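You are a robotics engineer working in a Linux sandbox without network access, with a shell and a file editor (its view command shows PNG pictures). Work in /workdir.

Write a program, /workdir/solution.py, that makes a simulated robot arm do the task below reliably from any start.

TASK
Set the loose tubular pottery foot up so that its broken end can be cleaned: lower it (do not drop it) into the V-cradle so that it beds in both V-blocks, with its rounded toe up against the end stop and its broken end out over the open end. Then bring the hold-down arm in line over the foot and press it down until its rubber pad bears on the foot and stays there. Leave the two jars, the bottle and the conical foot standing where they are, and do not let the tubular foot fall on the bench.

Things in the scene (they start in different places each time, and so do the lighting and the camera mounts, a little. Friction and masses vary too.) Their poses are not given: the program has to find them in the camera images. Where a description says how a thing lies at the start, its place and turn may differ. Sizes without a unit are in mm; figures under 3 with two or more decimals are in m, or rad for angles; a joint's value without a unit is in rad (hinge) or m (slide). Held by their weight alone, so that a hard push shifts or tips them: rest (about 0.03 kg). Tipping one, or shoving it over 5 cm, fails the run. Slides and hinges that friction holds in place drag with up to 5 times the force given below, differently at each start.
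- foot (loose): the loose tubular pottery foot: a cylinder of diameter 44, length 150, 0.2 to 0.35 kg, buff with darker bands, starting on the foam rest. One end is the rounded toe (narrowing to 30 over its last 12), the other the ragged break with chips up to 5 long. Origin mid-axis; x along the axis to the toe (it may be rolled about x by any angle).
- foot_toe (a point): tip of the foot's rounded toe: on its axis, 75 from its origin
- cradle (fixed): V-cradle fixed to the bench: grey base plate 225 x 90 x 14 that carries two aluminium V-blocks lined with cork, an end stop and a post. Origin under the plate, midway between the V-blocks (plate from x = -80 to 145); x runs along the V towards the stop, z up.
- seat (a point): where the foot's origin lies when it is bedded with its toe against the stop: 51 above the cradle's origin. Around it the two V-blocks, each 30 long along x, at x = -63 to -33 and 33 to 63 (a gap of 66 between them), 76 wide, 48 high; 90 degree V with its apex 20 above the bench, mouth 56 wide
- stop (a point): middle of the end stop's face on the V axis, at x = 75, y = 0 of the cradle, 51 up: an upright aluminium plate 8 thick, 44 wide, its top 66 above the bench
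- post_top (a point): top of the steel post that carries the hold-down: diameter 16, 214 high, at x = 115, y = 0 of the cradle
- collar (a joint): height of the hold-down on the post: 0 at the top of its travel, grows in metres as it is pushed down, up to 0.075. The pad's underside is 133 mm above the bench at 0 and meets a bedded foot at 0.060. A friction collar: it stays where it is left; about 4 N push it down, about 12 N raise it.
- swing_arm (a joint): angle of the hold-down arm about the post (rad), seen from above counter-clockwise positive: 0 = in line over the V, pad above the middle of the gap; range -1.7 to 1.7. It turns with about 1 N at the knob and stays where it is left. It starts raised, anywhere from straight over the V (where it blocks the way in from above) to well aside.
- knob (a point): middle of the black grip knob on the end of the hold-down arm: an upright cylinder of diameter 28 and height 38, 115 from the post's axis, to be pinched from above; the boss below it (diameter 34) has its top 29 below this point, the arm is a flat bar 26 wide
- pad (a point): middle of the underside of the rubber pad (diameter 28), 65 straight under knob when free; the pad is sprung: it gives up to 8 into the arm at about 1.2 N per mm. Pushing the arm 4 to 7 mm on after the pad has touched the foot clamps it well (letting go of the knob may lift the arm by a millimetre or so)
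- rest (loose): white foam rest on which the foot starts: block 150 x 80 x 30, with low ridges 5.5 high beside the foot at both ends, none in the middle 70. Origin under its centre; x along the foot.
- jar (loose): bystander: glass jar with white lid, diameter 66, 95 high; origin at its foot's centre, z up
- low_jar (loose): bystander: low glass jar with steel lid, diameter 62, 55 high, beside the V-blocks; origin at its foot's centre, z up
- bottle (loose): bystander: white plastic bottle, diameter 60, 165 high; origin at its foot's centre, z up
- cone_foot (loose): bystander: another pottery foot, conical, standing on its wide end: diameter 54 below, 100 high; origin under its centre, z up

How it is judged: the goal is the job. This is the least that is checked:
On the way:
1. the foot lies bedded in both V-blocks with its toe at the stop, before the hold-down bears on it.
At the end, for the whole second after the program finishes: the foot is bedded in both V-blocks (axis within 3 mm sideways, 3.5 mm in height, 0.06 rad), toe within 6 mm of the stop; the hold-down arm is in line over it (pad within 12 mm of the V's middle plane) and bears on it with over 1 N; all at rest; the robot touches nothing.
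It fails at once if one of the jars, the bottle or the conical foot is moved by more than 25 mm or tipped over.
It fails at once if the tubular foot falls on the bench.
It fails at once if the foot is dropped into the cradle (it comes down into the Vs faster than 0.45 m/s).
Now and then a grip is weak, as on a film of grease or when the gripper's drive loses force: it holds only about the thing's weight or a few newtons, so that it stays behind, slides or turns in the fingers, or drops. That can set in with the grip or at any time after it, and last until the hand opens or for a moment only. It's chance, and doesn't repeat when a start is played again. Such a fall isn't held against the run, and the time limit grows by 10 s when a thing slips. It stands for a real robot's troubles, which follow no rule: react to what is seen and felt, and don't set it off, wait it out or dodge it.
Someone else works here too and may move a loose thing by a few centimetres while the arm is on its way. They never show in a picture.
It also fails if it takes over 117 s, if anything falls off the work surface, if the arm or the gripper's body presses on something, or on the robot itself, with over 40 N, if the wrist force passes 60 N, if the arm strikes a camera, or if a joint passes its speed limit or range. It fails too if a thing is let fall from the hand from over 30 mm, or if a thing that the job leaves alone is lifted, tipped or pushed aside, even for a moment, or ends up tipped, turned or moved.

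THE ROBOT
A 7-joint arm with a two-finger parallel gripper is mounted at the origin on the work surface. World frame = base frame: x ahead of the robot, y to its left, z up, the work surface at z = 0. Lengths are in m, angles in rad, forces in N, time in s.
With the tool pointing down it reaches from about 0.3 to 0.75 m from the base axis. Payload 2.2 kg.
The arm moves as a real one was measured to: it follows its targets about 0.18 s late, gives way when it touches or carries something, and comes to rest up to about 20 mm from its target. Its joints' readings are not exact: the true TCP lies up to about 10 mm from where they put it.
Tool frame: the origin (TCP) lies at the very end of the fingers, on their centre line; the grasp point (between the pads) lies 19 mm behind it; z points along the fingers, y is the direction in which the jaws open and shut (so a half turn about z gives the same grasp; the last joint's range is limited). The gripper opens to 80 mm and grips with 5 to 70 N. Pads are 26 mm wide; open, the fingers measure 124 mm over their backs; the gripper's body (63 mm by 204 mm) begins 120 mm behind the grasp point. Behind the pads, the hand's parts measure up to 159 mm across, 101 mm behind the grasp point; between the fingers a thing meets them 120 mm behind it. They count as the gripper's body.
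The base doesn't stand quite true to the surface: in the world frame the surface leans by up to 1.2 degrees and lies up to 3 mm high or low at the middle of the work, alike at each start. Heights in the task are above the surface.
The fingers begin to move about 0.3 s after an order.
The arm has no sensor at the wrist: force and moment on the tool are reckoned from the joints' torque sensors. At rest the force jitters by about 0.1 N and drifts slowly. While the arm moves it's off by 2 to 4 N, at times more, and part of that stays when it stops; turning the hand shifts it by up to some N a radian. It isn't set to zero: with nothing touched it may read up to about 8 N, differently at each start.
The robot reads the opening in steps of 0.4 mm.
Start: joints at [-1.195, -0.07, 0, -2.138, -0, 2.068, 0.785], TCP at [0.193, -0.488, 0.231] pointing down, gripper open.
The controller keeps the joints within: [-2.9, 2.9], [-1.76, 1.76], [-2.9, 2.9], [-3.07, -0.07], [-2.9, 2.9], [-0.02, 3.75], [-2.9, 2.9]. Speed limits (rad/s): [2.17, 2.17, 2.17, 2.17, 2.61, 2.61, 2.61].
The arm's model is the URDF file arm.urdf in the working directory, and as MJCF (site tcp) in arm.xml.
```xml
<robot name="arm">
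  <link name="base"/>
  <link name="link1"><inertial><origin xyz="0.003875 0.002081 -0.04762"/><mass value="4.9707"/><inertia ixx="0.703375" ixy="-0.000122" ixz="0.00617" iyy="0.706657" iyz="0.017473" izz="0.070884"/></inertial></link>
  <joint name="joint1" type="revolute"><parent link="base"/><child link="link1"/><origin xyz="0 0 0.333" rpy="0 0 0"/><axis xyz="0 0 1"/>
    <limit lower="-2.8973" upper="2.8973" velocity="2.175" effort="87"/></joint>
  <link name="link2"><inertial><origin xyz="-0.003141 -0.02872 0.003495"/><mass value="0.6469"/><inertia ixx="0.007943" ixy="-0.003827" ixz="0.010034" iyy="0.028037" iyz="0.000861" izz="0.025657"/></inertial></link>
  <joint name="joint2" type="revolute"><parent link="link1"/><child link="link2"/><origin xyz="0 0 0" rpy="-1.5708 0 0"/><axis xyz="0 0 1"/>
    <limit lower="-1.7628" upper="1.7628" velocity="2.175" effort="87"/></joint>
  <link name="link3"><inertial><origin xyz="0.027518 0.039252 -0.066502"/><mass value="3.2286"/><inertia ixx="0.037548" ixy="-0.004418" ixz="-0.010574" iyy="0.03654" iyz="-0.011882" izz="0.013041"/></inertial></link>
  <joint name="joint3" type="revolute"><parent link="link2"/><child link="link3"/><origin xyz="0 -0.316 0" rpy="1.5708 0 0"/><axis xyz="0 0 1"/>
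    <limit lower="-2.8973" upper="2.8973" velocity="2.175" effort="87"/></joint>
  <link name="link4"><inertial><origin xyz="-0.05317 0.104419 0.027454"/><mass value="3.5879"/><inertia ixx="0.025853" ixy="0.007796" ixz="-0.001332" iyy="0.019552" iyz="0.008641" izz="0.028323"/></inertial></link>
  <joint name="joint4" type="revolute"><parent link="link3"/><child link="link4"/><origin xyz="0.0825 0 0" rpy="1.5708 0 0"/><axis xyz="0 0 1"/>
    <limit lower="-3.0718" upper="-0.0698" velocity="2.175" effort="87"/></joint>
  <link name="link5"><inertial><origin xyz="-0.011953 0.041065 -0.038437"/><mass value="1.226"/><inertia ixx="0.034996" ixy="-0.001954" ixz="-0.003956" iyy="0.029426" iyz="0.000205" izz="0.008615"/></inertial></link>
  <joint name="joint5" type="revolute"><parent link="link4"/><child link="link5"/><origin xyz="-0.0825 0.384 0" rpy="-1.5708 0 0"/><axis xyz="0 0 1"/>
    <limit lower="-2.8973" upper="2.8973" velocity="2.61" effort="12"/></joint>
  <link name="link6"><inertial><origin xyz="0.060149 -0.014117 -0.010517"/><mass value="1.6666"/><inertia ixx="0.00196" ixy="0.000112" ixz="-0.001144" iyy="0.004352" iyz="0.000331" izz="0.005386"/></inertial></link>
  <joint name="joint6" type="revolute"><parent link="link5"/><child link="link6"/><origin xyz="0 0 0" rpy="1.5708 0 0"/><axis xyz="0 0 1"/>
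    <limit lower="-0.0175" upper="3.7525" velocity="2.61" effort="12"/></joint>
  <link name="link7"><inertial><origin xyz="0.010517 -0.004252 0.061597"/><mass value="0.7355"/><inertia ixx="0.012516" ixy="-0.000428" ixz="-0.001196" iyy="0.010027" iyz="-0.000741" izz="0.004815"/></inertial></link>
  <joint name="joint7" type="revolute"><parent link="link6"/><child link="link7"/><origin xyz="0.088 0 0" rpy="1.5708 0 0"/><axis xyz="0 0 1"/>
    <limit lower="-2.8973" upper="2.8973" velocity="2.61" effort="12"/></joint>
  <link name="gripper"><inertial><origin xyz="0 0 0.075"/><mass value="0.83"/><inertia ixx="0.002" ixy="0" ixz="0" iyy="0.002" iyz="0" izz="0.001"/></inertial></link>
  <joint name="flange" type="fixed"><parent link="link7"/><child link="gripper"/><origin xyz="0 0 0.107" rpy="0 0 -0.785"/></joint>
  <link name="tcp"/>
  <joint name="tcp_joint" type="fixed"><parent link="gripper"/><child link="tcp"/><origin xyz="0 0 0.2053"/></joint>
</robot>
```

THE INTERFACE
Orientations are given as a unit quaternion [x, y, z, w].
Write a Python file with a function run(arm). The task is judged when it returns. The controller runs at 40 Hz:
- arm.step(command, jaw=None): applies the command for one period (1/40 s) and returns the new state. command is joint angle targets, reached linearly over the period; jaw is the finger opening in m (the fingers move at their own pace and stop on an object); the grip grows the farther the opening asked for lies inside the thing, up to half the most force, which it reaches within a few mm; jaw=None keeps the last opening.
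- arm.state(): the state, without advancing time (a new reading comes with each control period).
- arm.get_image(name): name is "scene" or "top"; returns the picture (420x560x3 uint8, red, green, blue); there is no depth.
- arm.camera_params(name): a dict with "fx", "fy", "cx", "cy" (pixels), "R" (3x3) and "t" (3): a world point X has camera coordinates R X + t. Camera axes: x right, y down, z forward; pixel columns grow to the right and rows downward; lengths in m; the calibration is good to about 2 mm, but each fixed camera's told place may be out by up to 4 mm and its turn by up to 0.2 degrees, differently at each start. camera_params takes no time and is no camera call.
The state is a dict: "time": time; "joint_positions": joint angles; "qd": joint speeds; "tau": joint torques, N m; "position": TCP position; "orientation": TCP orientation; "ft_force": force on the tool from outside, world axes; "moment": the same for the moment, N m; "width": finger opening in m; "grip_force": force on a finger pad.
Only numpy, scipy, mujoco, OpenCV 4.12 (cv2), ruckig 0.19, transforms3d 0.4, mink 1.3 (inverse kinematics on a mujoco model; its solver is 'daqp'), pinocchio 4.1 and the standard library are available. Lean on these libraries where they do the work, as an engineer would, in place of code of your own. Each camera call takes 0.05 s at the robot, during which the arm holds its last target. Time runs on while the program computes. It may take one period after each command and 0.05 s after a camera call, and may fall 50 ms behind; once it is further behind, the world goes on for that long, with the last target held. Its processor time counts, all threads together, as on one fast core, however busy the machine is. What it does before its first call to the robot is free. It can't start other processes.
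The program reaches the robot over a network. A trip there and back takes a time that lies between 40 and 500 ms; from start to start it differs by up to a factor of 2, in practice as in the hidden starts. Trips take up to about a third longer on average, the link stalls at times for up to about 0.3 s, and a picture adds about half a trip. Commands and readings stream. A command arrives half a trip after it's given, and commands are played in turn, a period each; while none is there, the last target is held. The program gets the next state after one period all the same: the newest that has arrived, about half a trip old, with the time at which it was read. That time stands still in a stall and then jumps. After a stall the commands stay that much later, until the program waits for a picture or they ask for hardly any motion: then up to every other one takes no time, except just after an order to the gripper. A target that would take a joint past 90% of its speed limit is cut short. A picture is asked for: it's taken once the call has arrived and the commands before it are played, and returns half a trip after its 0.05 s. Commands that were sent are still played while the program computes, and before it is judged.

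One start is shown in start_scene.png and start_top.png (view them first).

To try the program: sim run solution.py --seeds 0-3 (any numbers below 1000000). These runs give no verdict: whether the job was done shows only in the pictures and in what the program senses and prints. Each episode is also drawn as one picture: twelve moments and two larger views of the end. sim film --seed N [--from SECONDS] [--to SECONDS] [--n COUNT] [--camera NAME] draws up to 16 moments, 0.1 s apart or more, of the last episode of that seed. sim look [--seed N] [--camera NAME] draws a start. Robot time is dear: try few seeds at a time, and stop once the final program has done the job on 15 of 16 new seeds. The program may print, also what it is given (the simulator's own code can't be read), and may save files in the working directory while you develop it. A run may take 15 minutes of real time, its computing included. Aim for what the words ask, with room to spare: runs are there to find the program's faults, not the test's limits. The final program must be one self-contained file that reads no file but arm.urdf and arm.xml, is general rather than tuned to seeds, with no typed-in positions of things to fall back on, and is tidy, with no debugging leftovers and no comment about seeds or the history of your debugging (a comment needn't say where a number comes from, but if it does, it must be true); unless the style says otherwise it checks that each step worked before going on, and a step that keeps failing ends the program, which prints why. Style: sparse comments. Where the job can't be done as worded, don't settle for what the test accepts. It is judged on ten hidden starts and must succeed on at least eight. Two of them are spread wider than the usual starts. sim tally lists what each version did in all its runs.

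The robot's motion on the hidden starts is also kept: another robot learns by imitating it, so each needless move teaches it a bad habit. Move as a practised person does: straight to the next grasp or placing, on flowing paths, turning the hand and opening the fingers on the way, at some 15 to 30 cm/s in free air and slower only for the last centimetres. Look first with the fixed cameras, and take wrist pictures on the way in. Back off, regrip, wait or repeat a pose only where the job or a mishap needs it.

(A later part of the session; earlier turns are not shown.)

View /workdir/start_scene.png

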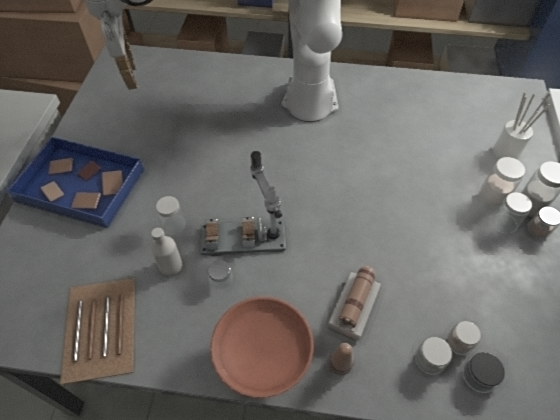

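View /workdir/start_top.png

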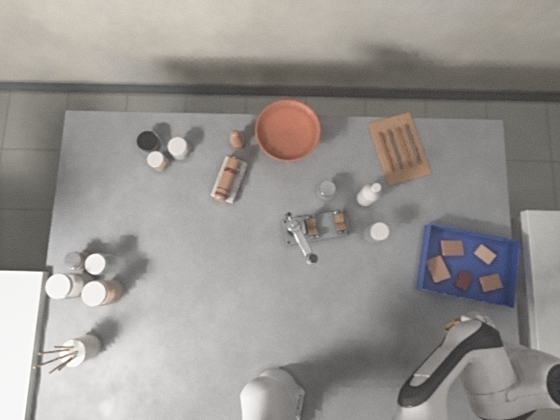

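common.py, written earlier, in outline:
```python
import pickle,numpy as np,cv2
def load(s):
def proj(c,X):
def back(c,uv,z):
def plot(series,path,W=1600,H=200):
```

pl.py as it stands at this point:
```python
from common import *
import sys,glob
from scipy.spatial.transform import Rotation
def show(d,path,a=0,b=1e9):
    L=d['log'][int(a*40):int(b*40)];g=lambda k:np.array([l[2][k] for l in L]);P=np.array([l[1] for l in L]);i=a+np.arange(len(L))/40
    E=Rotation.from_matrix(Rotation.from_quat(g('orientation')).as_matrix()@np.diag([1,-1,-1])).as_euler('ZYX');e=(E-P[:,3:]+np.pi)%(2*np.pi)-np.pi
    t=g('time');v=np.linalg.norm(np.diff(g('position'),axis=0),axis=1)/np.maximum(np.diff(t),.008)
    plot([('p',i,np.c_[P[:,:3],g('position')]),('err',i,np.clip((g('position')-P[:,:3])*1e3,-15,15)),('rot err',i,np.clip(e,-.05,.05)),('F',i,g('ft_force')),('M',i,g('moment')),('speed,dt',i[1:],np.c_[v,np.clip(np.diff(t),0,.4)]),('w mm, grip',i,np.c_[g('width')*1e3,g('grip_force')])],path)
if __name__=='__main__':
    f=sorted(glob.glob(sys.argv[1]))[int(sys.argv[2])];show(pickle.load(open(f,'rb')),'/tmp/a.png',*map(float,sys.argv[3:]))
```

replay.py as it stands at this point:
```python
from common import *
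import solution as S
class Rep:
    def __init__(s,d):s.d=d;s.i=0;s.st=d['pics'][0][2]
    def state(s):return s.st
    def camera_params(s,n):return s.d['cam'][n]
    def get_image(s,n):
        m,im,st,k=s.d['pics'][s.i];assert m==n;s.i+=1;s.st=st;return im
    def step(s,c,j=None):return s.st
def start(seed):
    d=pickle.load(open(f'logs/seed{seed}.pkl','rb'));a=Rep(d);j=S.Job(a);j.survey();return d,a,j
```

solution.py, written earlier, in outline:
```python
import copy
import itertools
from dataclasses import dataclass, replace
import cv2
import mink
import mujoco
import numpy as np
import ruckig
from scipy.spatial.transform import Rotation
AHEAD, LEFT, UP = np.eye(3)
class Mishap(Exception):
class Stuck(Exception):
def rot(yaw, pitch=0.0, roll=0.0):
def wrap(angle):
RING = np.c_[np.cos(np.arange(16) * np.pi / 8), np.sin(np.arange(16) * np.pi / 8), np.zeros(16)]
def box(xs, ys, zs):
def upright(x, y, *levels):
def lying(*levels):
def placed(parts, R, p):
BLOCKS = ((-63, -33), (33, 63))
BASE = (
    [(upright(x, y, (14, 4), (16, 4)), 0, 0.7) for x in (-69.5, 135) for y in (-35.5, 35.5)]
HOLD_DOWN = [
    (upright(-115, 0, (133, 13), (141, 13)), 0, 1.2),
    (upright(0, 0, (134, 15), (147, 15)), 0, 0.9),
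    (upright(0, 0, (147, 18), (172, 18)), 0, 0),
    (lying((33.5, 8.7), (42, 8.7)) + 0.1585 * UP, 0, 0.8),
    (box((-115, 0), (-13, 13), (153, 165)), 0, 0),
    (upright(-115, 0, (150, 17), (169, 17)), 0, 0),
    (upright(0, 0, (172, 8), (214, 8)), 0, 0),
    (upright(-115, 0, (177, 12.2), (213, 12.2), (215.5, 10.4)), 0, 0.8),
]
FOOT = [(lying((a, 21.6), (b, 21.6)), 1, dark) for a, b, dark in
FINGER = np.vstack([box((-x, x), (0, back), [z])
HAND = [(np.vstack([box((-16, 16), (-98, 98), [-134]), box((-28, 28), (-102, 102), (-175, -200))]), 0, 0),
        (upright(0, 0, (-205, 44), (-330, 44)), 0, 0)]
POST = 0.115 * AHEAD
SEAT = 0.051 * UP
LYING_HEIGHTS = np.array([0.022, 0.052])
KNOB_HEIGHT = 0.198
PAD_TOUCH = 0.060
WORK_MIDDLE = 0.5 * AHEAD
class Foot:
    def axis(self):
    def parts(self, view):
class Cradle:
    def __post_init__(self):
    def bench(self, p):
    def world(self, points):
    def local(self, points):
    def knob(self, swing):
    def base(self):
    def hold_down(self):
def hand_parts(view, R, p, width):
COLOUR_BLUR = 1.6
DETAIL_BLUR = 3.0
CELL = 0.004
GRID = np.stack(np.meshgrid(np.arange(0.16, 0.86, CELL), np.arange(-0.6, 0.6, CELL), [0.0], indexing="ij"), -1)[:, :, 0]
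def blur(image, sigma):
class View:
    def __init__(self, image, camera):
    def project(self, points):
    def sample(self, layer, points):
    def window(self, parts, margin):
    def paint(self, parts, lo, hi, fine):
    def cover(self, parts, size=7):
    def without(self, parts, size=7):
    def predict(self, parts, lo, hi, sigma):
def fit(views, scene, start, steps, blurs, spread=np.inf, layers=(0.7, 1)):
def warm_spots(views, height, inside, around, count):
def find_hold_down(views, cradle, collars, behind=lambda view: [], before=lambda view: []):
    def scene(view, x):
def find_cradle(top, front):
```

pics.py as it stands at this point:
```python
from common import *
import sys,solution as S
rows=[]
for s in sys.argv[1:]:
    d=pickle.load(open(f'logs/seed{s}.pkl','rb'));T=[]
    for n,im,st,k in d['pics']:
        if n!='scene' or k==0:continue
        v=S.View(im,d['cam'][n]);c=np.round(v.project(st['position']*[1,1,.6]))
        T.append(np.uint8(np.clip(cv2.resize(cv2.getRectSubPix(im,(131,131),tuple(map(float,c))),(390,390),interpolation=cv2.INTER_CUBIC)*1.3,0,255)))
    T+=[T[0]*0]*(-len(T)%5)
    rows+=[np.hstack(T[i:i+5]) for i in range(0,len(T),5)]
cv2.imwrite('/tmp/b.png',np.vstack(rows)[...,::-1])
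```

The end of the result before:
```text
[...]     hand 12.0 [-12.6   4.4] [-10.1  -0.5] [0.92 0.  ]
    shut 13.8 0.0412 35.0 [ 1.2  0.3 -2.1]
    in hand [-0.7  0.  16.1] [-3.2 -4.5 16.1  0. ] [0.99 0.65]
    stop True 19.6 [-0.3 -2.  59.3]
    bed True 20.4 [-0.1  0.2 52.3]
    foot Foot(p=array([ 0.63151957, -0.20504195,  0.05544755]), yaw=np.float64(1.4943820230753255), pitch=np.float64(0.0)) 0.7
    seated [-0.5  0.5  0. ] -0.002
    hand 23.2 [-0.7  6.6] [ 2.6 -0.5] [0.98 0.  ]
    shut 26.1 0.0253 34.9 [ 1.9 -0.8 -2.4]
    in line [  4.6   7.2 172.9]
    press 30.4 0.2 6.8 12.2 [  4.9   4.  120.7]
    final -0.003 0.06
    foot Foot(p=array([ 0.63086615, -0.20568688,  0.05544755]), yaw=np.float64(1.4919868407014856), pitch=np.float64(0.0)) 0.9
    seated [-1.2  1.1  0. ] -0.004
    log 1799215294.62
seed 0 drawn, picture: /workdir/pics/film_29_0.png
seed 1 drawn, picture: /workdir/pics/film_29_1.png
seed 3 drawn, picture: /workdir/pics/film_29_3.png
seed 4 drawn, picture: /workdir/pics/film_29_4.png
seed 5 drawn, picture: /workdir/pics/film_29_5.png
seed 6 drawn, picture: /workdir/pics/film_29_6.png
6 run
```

```bash
cd /workdir; python - <<'E'
from common import *
rows=[]
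im=np.full((900,1500,3),255,np.uint8)
for n,s in enumerate((0,1,3,4,5,6)):
    d=pickle.load(open(f'logs/seed{s}.pkl','rb'));L=d['log'];k0=d['pics'][-2][3]
    z=np.array([l[2]['position'][2] for l in L[k0:]])*1e3;F=np.array([l[2]['ft_force'][2] for l in L[k0:]]);g=np.array([l[2]['grip_force'] for l in L[k0:]])
    ok=g>5;z,F=z[ok],F[ok];z0=z[40];F=F-F[0];ox,oy=n%3*500,n//3*450
    for v in range(110,150,5):cv2.line(im,(ox+(150-v)*12,oy),(ox+(150-v)*12,oy+440),(220,)*3);cv2.putText(im,str(v),(ox+(150-v)*12,oy+440),0,.4,(0,0,0))
    for v in range(0,20,2):cv2.line(im,(ox,oy+400-v*20),(ox+490,oy+400-v*20),(220,)*3)
    m=z<150;cv2.polylines(im,[np.int32(np.c_[ox+(150-z[m])*12,oy+400-F[m]*20])],False,(0,0,200),1,cv2.LINE_AA);cv2.putText(im,f'{s} z0={z0:.1f} min={z.min():.1f}',(ox+5,oy+20),0,.6,(0,0,0))
cv2.imwrite('/tmp/b.png',im)
d=pickle.load(open(f'logs/seed5.pkl','rb'));L=d['log'];k0=d['pics'][4][3]
for k in range(k0+25,k0+150,2):
    c,p,s,o,l=L[k];print(k,round(s['time'],2),np.round(p[:3]*1e3,1),np.round(s['position']*1e3,1),np.round(s['ft_force'],1),np.round(np.abs(s['qd']).max(),3))
E
python pl.py logs/seed3.pkl 0 8 40
```

View /tmp/b.png

View /tmp/a.png

```text
715 20.77 [616.7 120.9  47.3] [619.4 119.5  91.1] [ 1.9 -9.4 -0.4] 0.138
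717 20.88 [616.8 120.9  44.8] [618.7 119.7  81.6] [  1.1 -10.3  -0.8] 0.237
719 20.93 [616.8 121.   43.4] [618.2 120.   75.7] [  1.2 -10.   -1.7] 0.255
721 20.98 [616.8 121.   42.8] [617.8 120.3  69.2] [ 0.5 -9.4 -1.3] 0.257
723 21.02 [616.8 121.   42.6] [617.5 120.6  63.7] [ 0.8 -9.8 -1.1] 0.246
725 21.07 [616.8 121.1  42.6] [617.4 121.   57.4] [ 2.3 -9.2 -2.5] 0.223
727 21.12 [616.9 121.6  42.6] [617.5 121.3  51.7] [ 2.3 -9.9 -3.2] 0.188
729 21.17 [617.  122.5  42.6] [617.6 121.5  47.1] [  2.8 -10.3  -2.9] 0.149
731 21.18 [617.1 123.5  42.6] [617.6 121.5  45.8] [  2.3 -10.4  -2.9] 0.134
733 21.23 [617.3 124.4  42.6] [617.7 121.7  42.9] [  3.3 -10.2  -2.7] 0.077
735 21.3 [617.4 125.4  42.6] [617.7 121.7  41.4] [  3.  -10.3  -2.3] 0.015
737 21.35 [617.6 126.4  42.5] [617.8 121.7  41.3] [ 3.1 -9.9 -0.9] 0.017
739 21.42 [617.7 127.4  42.5] [618.  121.7  41.4] [ 2.9 -9.9 -1.5] 0.003
741 21.47 [617.8 128.4  42.5] [618.  121.9  41.4] [  3.  -10.1  -1.4] 0.011
743 21.48 [618.  129.4  42.5] [618.  122.   41.4] [  3.1 -10.1  -1.5] 0.015
745 21.53 [618.1 130.4  42.5] [617.9 122.6  41.5] [  3.  -10.3  -2. ] 0.028
747 21.62 [618.3 131.4  42.5] [618.2 124.4  42. ] [  3.  -10.3  -1.7] 0.036
749 21.67 [618.4 132.3  42.5] [618.4 125.7  42.5] [  3.  -10.2  -2. ] 0.039
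751 21.72 [618.6 133.3  42.5] [618.4 126.9  43. ] [ 2.8 -9.9 -2.3] 0.038
753 21.77 [618.7 134.3  42.5] [618.5 128.   43.6] [ 2.5 -9.7 -2.2] 0.032
755 21.82 [618.8 135.3  42.4] [618.6 129.1  43.9] [ 2.7 -9.6 -2.6] 0.031
757 21.87 [619.  136.3  42.4] [618.8 130.1  44.2] [ 2.8 -9.6 -2.8] 0.03
759 21.92 [619.1 137.3  42.4] [618.8 130.7  44.3] [  2.4 -12.8  -2.5] 0.039
761 21.97 [619.3 138.3  42.4] [618.7 130.6  44.4] [  2.5 -11.5  -2.4] 0.025
763 22.02 [619.4 139.3  42.4] [618.7 130.6  44.3] [  2.4 -11.7  -2.5] 0.022
765 22.07 [619.5 140.3  42.4] [618.6 130.6  44.2] [  2.3 -11.8  -2.3] 0.024
767 22.11 [619.7 141.2  42.4] [618.7 130.6  44.2] [  2.2 -12.2  -2.2] 0.025
769 22.16 [619.8 142.2  42.4] [618.6 130.6  44.2] [  2.1 -12.5  -2.3] 0.026
771 22.21 [620.  143.2  42.4] [618.6 130.7  44.2] [  2.1 -13.   -2.2] 0.027
773 22.26 [620.1 144.2  42.3] [618.6 130.7  44.2] [  2.  -13.4  -2.2] 0.028
775 22.3 [620.3 145.2  42.3] [618.5 130.7  44.2] [  2.1 -13.5  -2.1] 0.028
777 22.35 [620.4 146.2  42.3] [618.5 130.8  44.3] [  2.1 -14.2  -1.9] 0.027
779 22.39 [620.5 147.2  42.3] [618.5 130.8  44.3] [  2.1 -14.7  -1.8] 0.028
781 22.44 [620.7 148.2  42.3] [618.4 130.9  44.3] [  1.9 -15.1  -1.6] 0.026
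783 22.52 [620.8 149.1  42.3] [618.4 130.9  44.3] [  1.7 -15.7  -1.6] 0.026
785 22.57 [621.  150.1  42.3] [618.4 130.9  44.3] [  1.5 -16.1  -1.6] 0.026
787 22.62 [621.1 151.1  42.3] [618.3 130.9  44.3] [  1.3 -16.4  -1.4] 0.027
789 22.68 [621.2 152.1  42.3] [618.3 130.9  44.4] [  1.3 -16.6  -1.2] 0.028
791 22.73 [621.4 153.1  42.2] [618.3 130.9  44.4] [  1.3 -17.   -1.3] 0.028
793 22.77 [621.5 154.1  42.2] [618.3 131.   44.5] [  1.1 -17.2  -1.1] 0.027
795 22.82 [621.  150.7  42.2] [618.3 131.   44.5] [  1.  -17.6  -1.1] 0.027
797 22.88 [620.2 145.   41.7] [618.3 131.   44.6] [  1.  -18.   -1.1] 0.028
799 22.93 [619.7 141.4  40.9] [618.3 131.   44.6] [  0.9 -18.6  -1. ] 0.031
801 22.98 [619.4 139.1  39.9] [618.4 131.   44.7] [  0.8 -18.8  -0.9] 0.03
803 23.01 [619.2 137.6  38.9] [618.3 131.   44.7] [  0.8 -18.8  -1. ] 0.028
805 23.02 [619.  136.7  37.9] [618.4 131.   44.8] [  0.7 -19.   -0.9] 0.03
807 23.12 [618.9 136.1  36.9] [618.4 131.   44.9] [  0.4 -19.8  -0.9] 0.029
809 23.17 [618.9 135.7  35.9] [618.5 130.5  44.9] [  0.4 -15.7  -1.8] 0.029
811 23.2 [618.9 135.4  34.9] [618.7 130.   44.9] [ 2.1 -8.4 -3.1] 0.052
813 23.25 [618.8 135.3  33.9] [619.8 129.7  44.8] [ 2.6 -9.5 -2.2] 0.168
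815 23.27 [618.8 135.2  32.9] [620.2 129.8  44.6] [ 2.  -9.1 -2. ] 0.205
817 23.31 [618.8 135.1  31.9] [621.  130.2  43.9] [  0.4 -12.3  -1.1] 0.173
819 23.36 [618.8 135.1  30.9] [621.  130.1  42.7] [  1.4 -10.1  -1.8] 0.148
821 23.45 [618.8 135.1  29.9] [620.2 130.2  40.6] [  1.1 -10.   -1.5] 0.069
823 23.48 [618.8 135.   28.9] [620.  130.3  40.1] [ 0.7 -9.7 -1.4] 0.058
825 23.52 [618.8 135.   27.9] [619.8 130.3  38.8] [ 0.7 -9.9 -1.7] 0.047
827 23.62 [618.8 135.   26.9] [619.7 130.4  36. ] [-0.8 -9.  -0.9] 0.044
829 23.67 [618.8 135.   25.9] [619.4 130.6  35.2] [  0.  -10.3   0.6] 0.028
831 23.72 [618.8 135.   25.6] [619.4 130.6  34.9] [ -0.7 -10.1   1.1] 0.003
833 23.77 [618.8 135.   26.6] [619.4 130.7  34.8] [ -0.7 -10.1   1. ] 0.003
835 23.8 [618.8 135.   28.3] [619.4 130.7  34.8] [ -0.7 -10.    1. ] 0.001
837 23.85 [618.8 135.   30.1] [619.4 130.6  34.8] [ -0.8 -10.2   1.4] 0.001
839 23.91 [618.8 135.   31.8] [619.4 130.7  34.8] [ -1.1 -10.    2.6] 0.003
```

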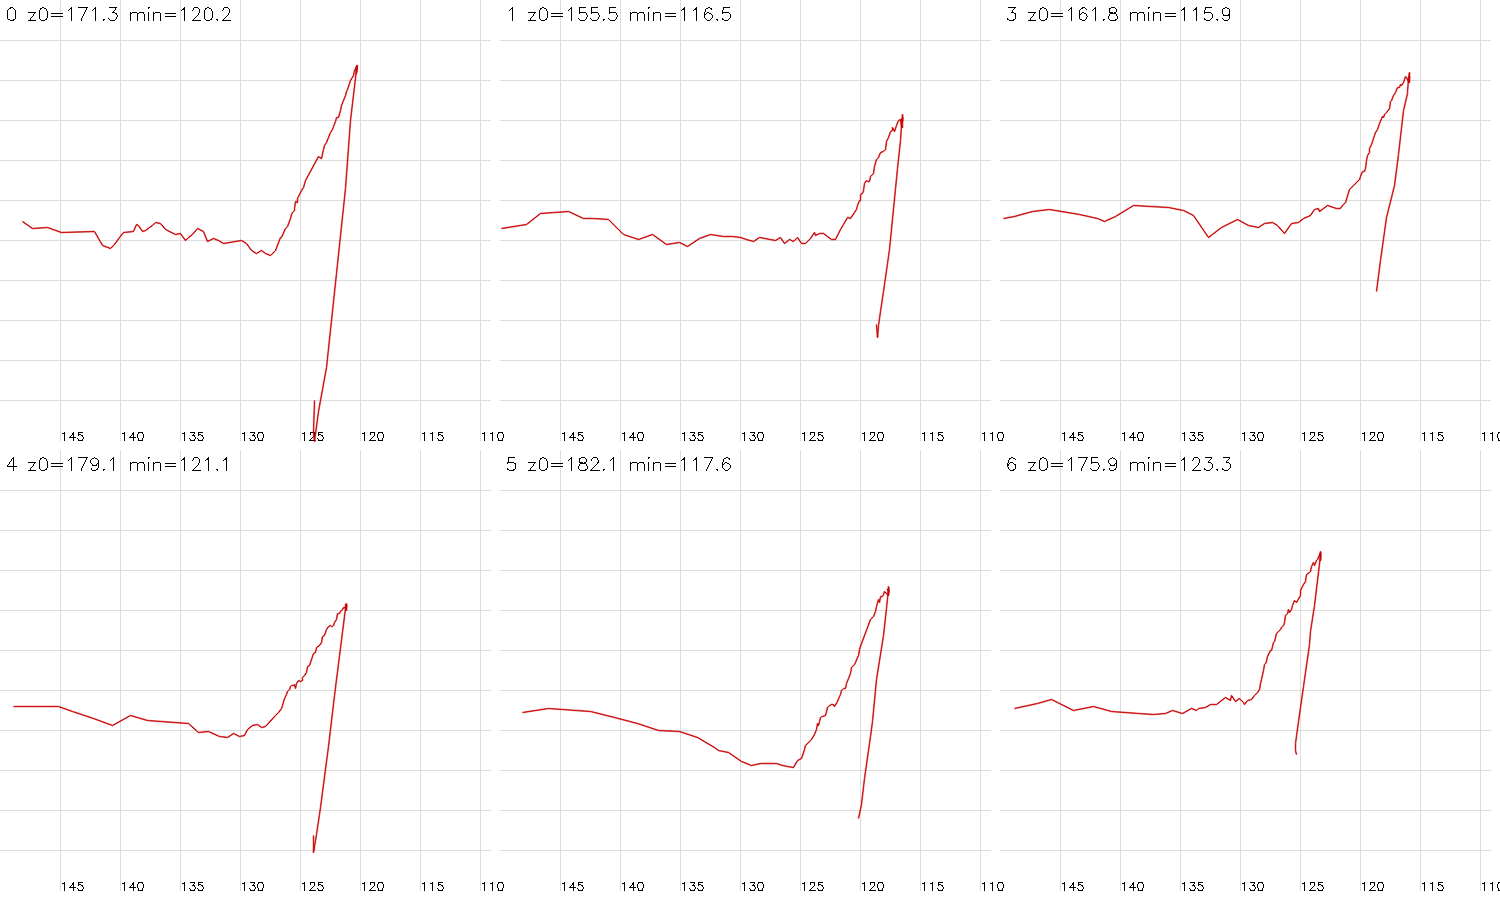

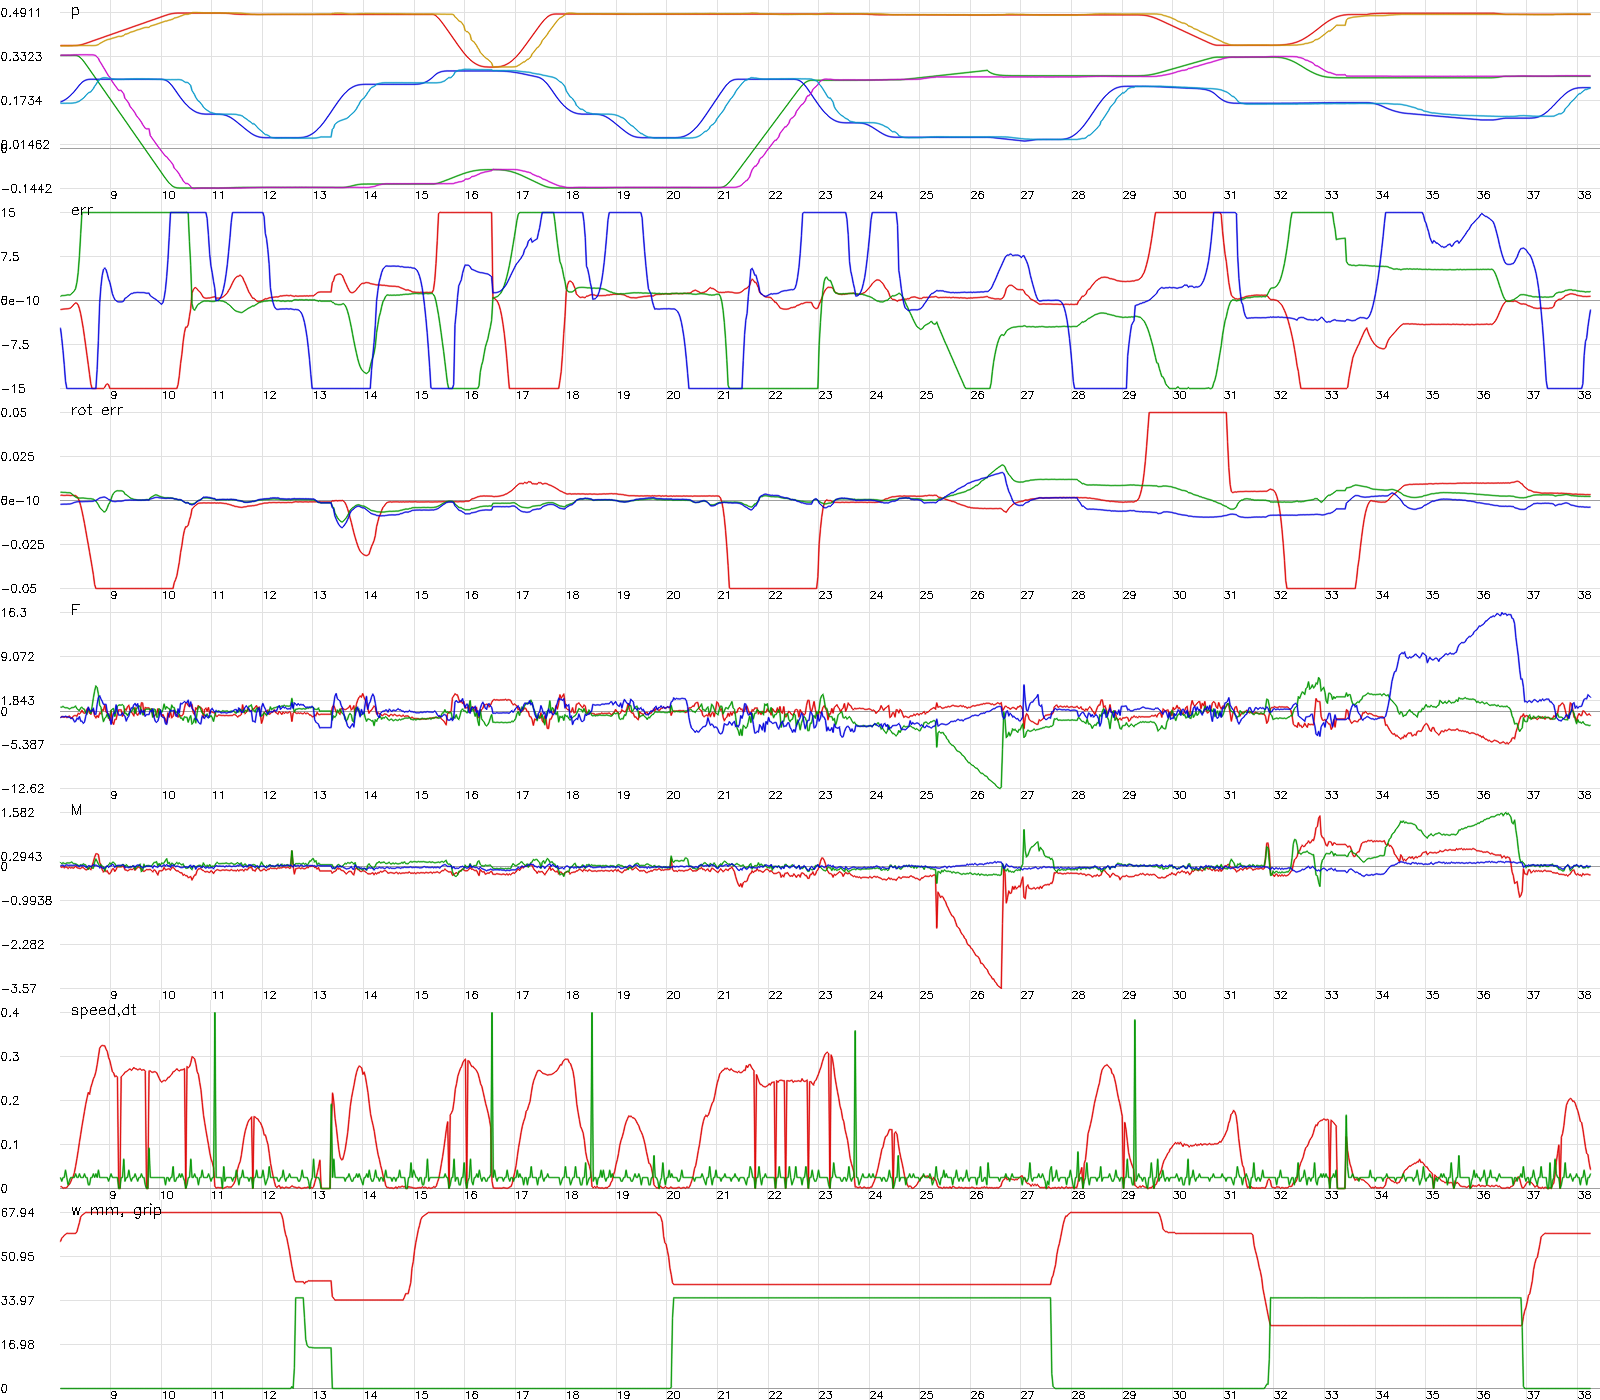

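```bash
cd /workdir; cat > t5.py <<'E'
from replay import *
import io,contextlib
T=[]
for seed,i in((1,3),(6,3),(5,2),(3,2),(0,2),(6,5)):
    with contextlib.redirect_stdout(io.StringIO()):
        d,a,j=start(seed);a.i=i;v=j.look();r=j.robot;im=d['pics'][i][1];r.calibration.x=d['log'][d['pics'][i][3]-1][3]
    if i>2:j.cradle.swing=-1.3
    if i>3:j.foot=S.Foot(j.cradle.world(S.SEAT),j.cradle.yaw)
    rest=j.cradle.base()+j.foot.parts(v)+j.cradle.hold_down()
    sc=lambda v,x:(rest+j.hand(v,x),j.hand(v,x)[:2])
    x,m=S.fit([v],sc,[0,0],[.001,.001],(4,3,2,1,0,0),layers=(1,0));print(x*1e3,m)
    c=v.project(r.position+[0,0,.04])
    w=np.uint8(np.clip(np.dstack([v.warm*v.trust*160+20]*3),0,255))
    T.append(np.hstack([overlay(im,v,j.hand(v,x),(70,80),6,c,1.3),overlay(w,v,j.hand(v,x),(70,80),6,c,1)]))
cv2.imwrite('/tmp/a.png',np.vstack([np.hstack(T[k:k+2]) for k in(0,2,4)]))
E
python t5.py
```

View /tmp/a.png

```text
[ 0.20402247 -8.04370596] [0.89417148 0.        ]
[-11.15251955  -0.14098126] [0.91963071 0.        ]
[-7.97426295  9.38807138] [0.94423407 0.        ]
[-11.94453636   5.77152341] [0.95367032 0.        ]
[-12.38486486   5.94035042] [0.97430521 0.        ]
[ 2.63431137 -0.45964134] [0.98173177 0.        ]
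```

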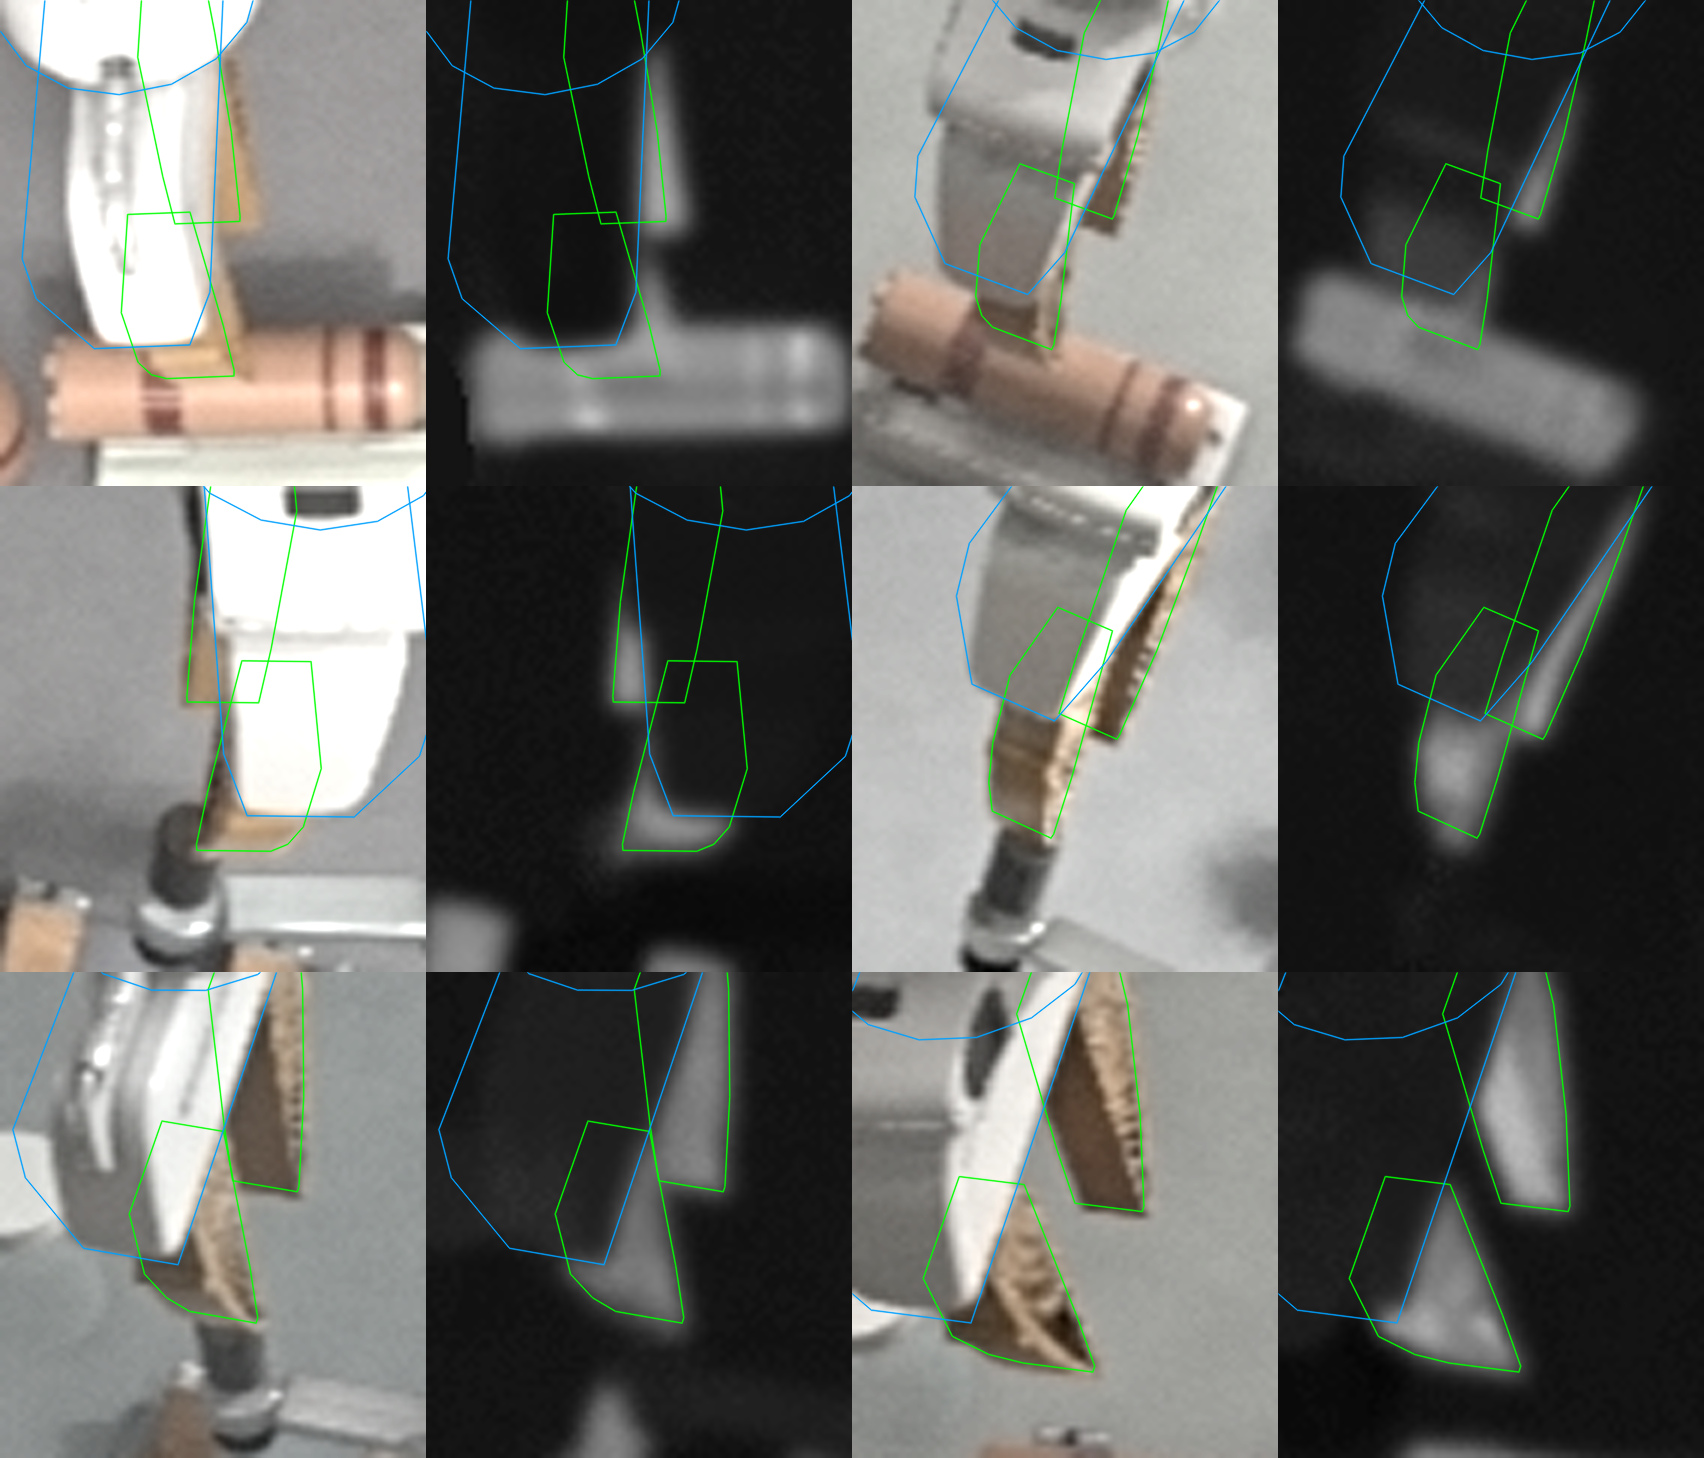

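```bash
cd /workdir; mkdir -p keep1; cp logs/seed[013456].pkl keep1/; cat > t6.py <<'E'
from replay import *
from solution import box,upright,placed,fit,View,rot,Rotation
import io,contextlib,glob,sys
V=[]
for seed in(0,1,3,4,5,6):
    with contextlib.redirect_stdout(io.StringIO()): d,a,j=start(seed)
    n=len(d['pics'])
    for i in [2,3,n-2,n-1]+([6] if seed==3 else []):
        a.i=i;v=j.look();v.im=d['pics'][i][1];st=d['pics'][i][2];v.p=st['position'];v.Rh=Rotation.from_quat(st['orientation']).as_matrix();v.w=st['width'];v.run=seed;v.i=i if i<4 else i-n
        f=j.foot if i<n-2 else S.Foot(j.cradle.world(S.SEAT),j.cradle.yaw)
        c=j.cradle if i==2 else S.replace(j.cradle,swing=1.3 if seed==0 else -1.3) if i<n-1 else S.replace(j.cradle,swing=0,collar=.06)
        v.rest=c.base()+f.parts(v)+c.hold_down();v.o=np.array([-.006,.007]);V.append(v)
for n,f in enumerate(sorted(glob.glob('logs/e[12]*'))):
    d=pickle.load(open(f,'rb'));bg=View(d['pics'][0][0]['scene'],d['cam']['scene'])
    for im,st,_ in d['pics'][1:]:
        v=View(im['scene'],d['cam']['scene']);v.im=im['scene'];v.trust=1-cv2.dilate(np.float32(bg.warm>.25),np.ones((5,5)));v.p=st['position'];v.Rh=Rotation.from_quat(st['orientation']).as_matrix();v.w=st['width'];v.run=100+n;v.i=0;v.rest=[];v.o=np.array([-.006,.007]);V.append(v)
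G=dict(t0=2.5,t1=20,t2=38,t3=40,x0=13,x1=13,x3=11,z1=-35,z2=-77,z3=-116,wf=.85,by0=96,by1=102,bx0=14,bx1=22,bx2=28,bz=-136,bz1=-175,tr=0,tt=0)
names=list(G)
def hand(v,o,g):
    g=type('g',(),dict(zip(names,g)));b=rot(np.arctan2(v.p[1],v.p[0]))
    R=Rotation.from_rotvec(b@[g.tr*.005,g.tt*.005,0]).as_matrix()@v.Rh;p=v.p+np.r_[o,0];near=np.sign((v.eye-p)@R[:,1])
    F=np.vstack([box((-x,x),(0,t),[z]) for x,t,z in((g.x0,g.t0,0),(g.x1,g.t1,g.z1),(g.x3,g.t2,g.z2),(g.x3,g.t3,g.z3))])
    parts=[((F+[0,v.w/2,0])*(1,s,1),g.wf,0) for s in(-near,near)]
    parts.append((np.vstack([box((-g.bx0,g.bx0),(-g.by0,g.by0),[g.bz]),box((-g.bx1,g.bx1),(-g.by1,g.by1),[g.bz1,-200]),box((-g.bx2,g.bx2),(-50,50),[g.bz1,-200])]),0,0))
    parts.append((upright(0,0,(-205,44),(-330,44)),0,0))
    h=placed(parts,R,p);return v.rest+h,h[:2]
g=np.array(list(G.values()),float)
def smooth():
    E=[]
    for r in set(v.run for v in V):
        U=[v for v in V if v.run==r];H=np.vstack([S.Calibration.terms(v.p) for v in U]);y=np.concatenate([v.o for v in U])
        x=np.linalg.solve(H.T@H/.002**2+np.diag([.005,.005,.012,.008])**2@np.diag([.005**-4,.005**-4,.012**-4,.008**-4]),H.T@y/.002**2)
        for v in U:v.s=S.Calibration.terms(v.p)@x;E.append(v.o-v.s)
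    return np.array(E)*1e3
for it in range(6):
    for v in V: v.o,v.m=fit([v],lambda v,o:hand(v,o,g),v.o,[.001,.001],(3,2,1,0,0),layers=(1,0))
    E=smooth();print(it,E.std(0).round(2),np.abs(E).max(0).round(1),np.mean([v.m[0] for v in V]).round(4))
    if it==5:break
    st=np.array([.1 if n[0]=='w' else 1. for n in names]);sp=st*1.5;sp[names.index('x0')]=.01
    g,_=fit(V,lambda v,h:hand(v,(v.o+v.s)/2,h),g,st,(0,0),sp,layers=(1,0))
    print(dict(zip(names,np.round(g,1))))
for v in V:print(v.run,v.i,np.round(v.p,2),np.round(v.o*1e3,1),np.round((v.o-v.s)*1e3,1),round(v.m[0],2))
W=sorted(V,key=lambda v:v.m[0])[:8]
T=[overlay(v.im,v,hand(v,v.o,g)[0][-4:],(70,80),6,v.project(v.p+[0,0,.04]),1.3) for v in W]
cv2.imwrite('/tmp/a.png',np.vstack([np.hstack(T[:4]),np.hstack(T[4:])]))
E
OMP_NUM_THREADS=1 python t6.py
```

View /tmp/a.png

```text
0 [1.16 0.9 ] [3.  2.6] 0.9743
{'t0': 1.7, 't1': 20.8, 't2': 38.4, 't3': 40.1, 'x0': 13.0, 'x1': 12.0, 'x3': 10.9, 'z1': -36.7, 'z2': -79.0, 'z3': -117.4, 'wf': 0.9, 'by0': 95.4, 'by1': 102.0, 'bx0': 16.0, 'bx1': 22.0, 'bx2': 25.8, 'bz': -137.2, 'bz1': -170.9, 'tr': 1.2, 'tt': 0.6}
1 [1.01 0.85] [2.6 2.5] 0.9773
{'t0': 1.4, 't1': 21.2, 't2': 38.6, 't3': 40.2, 'x0': 13.0, 'x1': 11.8, 'x3': 10.8, 'z1': -36.9, 'z2': -80.0, 'z3': -117.6, 'wf': 0.9, 'by0': 95.0, 'by1': 102.0, 'bx0': 16.7, 'bx1': 21.8, 'bx2': 24.6, 'bz': -137.8, 'bz1': -171.3, 'tr': 2.0, 'tt': 1.0}
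2 [0.93 0.81] [2.5 2.6] 0.9782
{'t0': 1.1, 't1': 21.5, 't2': 38.7, 't3': 40.3, 'x0': 13.0, 'x1': 11.8, 'x3': 10.7, 'z1': -37.1, 'z2': -80.8, 'z3': -117.5, 'wf': 0.9, 'by0': 94.6, 'by1': 102.0, 'bx0': 16.8, 'bx1': 21.8, 'bx2': 24.0, 'bz': -137.7, 'bz1': -171.3, 'tr': 2.6, 'tt': 1.1}
3 [0.89 0.79] [2.5 2.5] 0.9786
{'t0': 0.8, 't1': 21.3, 't2': 38.8, 't3': 40.4, 'x0': 13.0, 'x1': 11.8, 'x3': 10.7, 'z1': -36.3, 'z2': -81.2, 'z3': -117.2, 'wf': 0.9, 'by0': 94.1, 'by1': 102.0, 'bx0': 16.7, 'bx1': 21.6, 'bx2': 23.6, 'bz': -137.4, 'bz1': -171.4, 'tr': 3.0, 'tt': 1.2}
4 [0.87 0.77] [2.5 2.5] 0.9788
{'t0': 0.8, 't1': 20.5, 't2': 38.8, 't3': 40.4, 'x0': 13.0, 'x1': 11.7, 'x3': 10.7, 'z1': -34.4, 'z2': -81.1, 'z3': -117.2, 'wf': 0.9, 'by0': 93.8, 'by1': 102.0, 'bx0': 16.7, 'bx1': 21.4, 'bx2': 23.4, 'bz': -137.3, 'bz1': -172.1, 'tr': 3.3, 'tt': 1.3}
5 [0.86 0.76] [2.5 2.5] 0.979
0 2 [ 0.58 -0.1   0.23] [-10.4   8. ] [-0.6 -1. ] 0.98
0 3 [0.64 0.22 0.12] [-13.   11.4] [0.  2.5] 0.96
0 -2 [ 0.57 -0.11  0.23] [-10.1   8.5] [-0.4 -0.4] 0.99
0 -1 [ 0.57 -0.11  0.22] [-10.4   8.4] [-0.7 -0.6] 0.99
1 2 [0.42 0.19 0.22] [-3.1  6.7] [-0.   0.1] 0.98
1 3 [ 0.62 -0.14  0.13] [2.4 9.3] [0.8 0.2] 0.97
1 -2 [0.45 0.19 0.22] [-3.6  6.9] [-0.4 -0.2] 0.99
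1 -1 [0.45 0.19 0.22] [-3.5  7.1] [-0.5  0.1] 0.99
3 2 [0.42 0.28 0.22] [-8.4  6. ] [-1.1 -0.1] 0.96
3 3 [ 0.49 -0.14  0.12] [0.8 7.1] [ 0.6 -0.2] 0.99
3 -2 [0.49 0.26 0.22] [-6.9  7.4] [ 0.1 -0. ] 0.97
3 -1 [0.49 0.26 0.22] [-7.6  7.9] [-0.6  0.5] 0.96
3 -4 [ 0.49 -0.14  0.12] [0.7 7. ] [ 0.6 -0.3] 0.99
4 2 [ 0.55 -0.13  0.24] [-6.4  9.8] [0.2 0.6] 0.98
4 3 [0.59 0.13 0.12] [-10.1   8.7] [-0.6  0.5] 0.99
4 -2 [ 0.58 -0.14  0.24] [-6.9  9.4] [-0.2 -0.2] 0.98
4 -1 [ 0.58 -0.14  0.22] [-6.9  9.3] [-0.2 -0.4] 0.98
5 2 [0.64 0.14 0.25] [-5.4  8.6] [-0.4  0.7] 0.95
5 3 [ 0.57 -0.26  0.13] [-0.2  5.5] [ 0.3 -1.2] 0.99
5 -2 [0.62 0.13 0.24] [-5.2  8.1] [-0.3  0.4] 0.98
5 -1 [0.62 0.13 0.22] [-5.3  7.8] [-0.3  0.1] 0.98
6 2 [ 0.62 -0.2   0.24] [0.7 8.9] [0.4 0. ] 0.98
6 3 [0.54 0.13 0.12] [-6.6  6.4] [-1.7 -0.5] 0.95
6 -2 [ 0.63 -0.21  0.24] [0.9 9.2] [0.4 0.2] 0.98
6 -1 [ 0.63 -0.2   0.23] [1. 9.] [0.7 0. ] 0.98
100 0 [ 0.45 -0.25  0.26] [-8.5  6.7] [ 0.3 -0.7] 0.98
100 0 [ 0.58 -0.2   0.26] [-10.    7.8] [-0.6 -1.5] 0.98
100 0 [0.55 0.   0.26] [-12.5   9. ] [-0.2 -0.1] 0.99
100 0 [0.55 0.25 0.26] [-16.6  10.6] [-0.7  1.4] 0.95
100 0 [0.42 0.25 0.26] [-16.9   8.6] [-1.   1.2] 0.97
100 0 [0.36 0.15 0.09] [-14.5   6.4] [ 0.1 -0.1] 0.98
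101 0 [ 0.33 -0.2   0.1 ] [-0.1  3. ] [ 1.3 -0.3] 0.99
101 0 [0.31 0.12 0.1 ] [-7.5  2.4] [-1.8 -0. ] 0.99
102 0 [ 0.33 -0.2   0.1 ] [-10.    4.7] [ 0.5 -1.3] 0.98
102 0 [0.31 0.12 0.1 ] [-17.5   6.4] [-2.5  1.5] 0.98
103 0 [ 0.33 -0.2   0.1 ] [1.5 9.8] [1.  0.3] 0.99
103 0 [0.31 0.12 0.1 ] [-6.6  8.7] [-1.3  0.2] 0.99
104 0 [ 0.33 -0.2   0.1 ] [-5.   4.6] [ 1.  -0.9] 0.99
104 0 [0.31 0.12 0.1 ] [-13.5   5.2] [-2.4  0.8] 0.98
```

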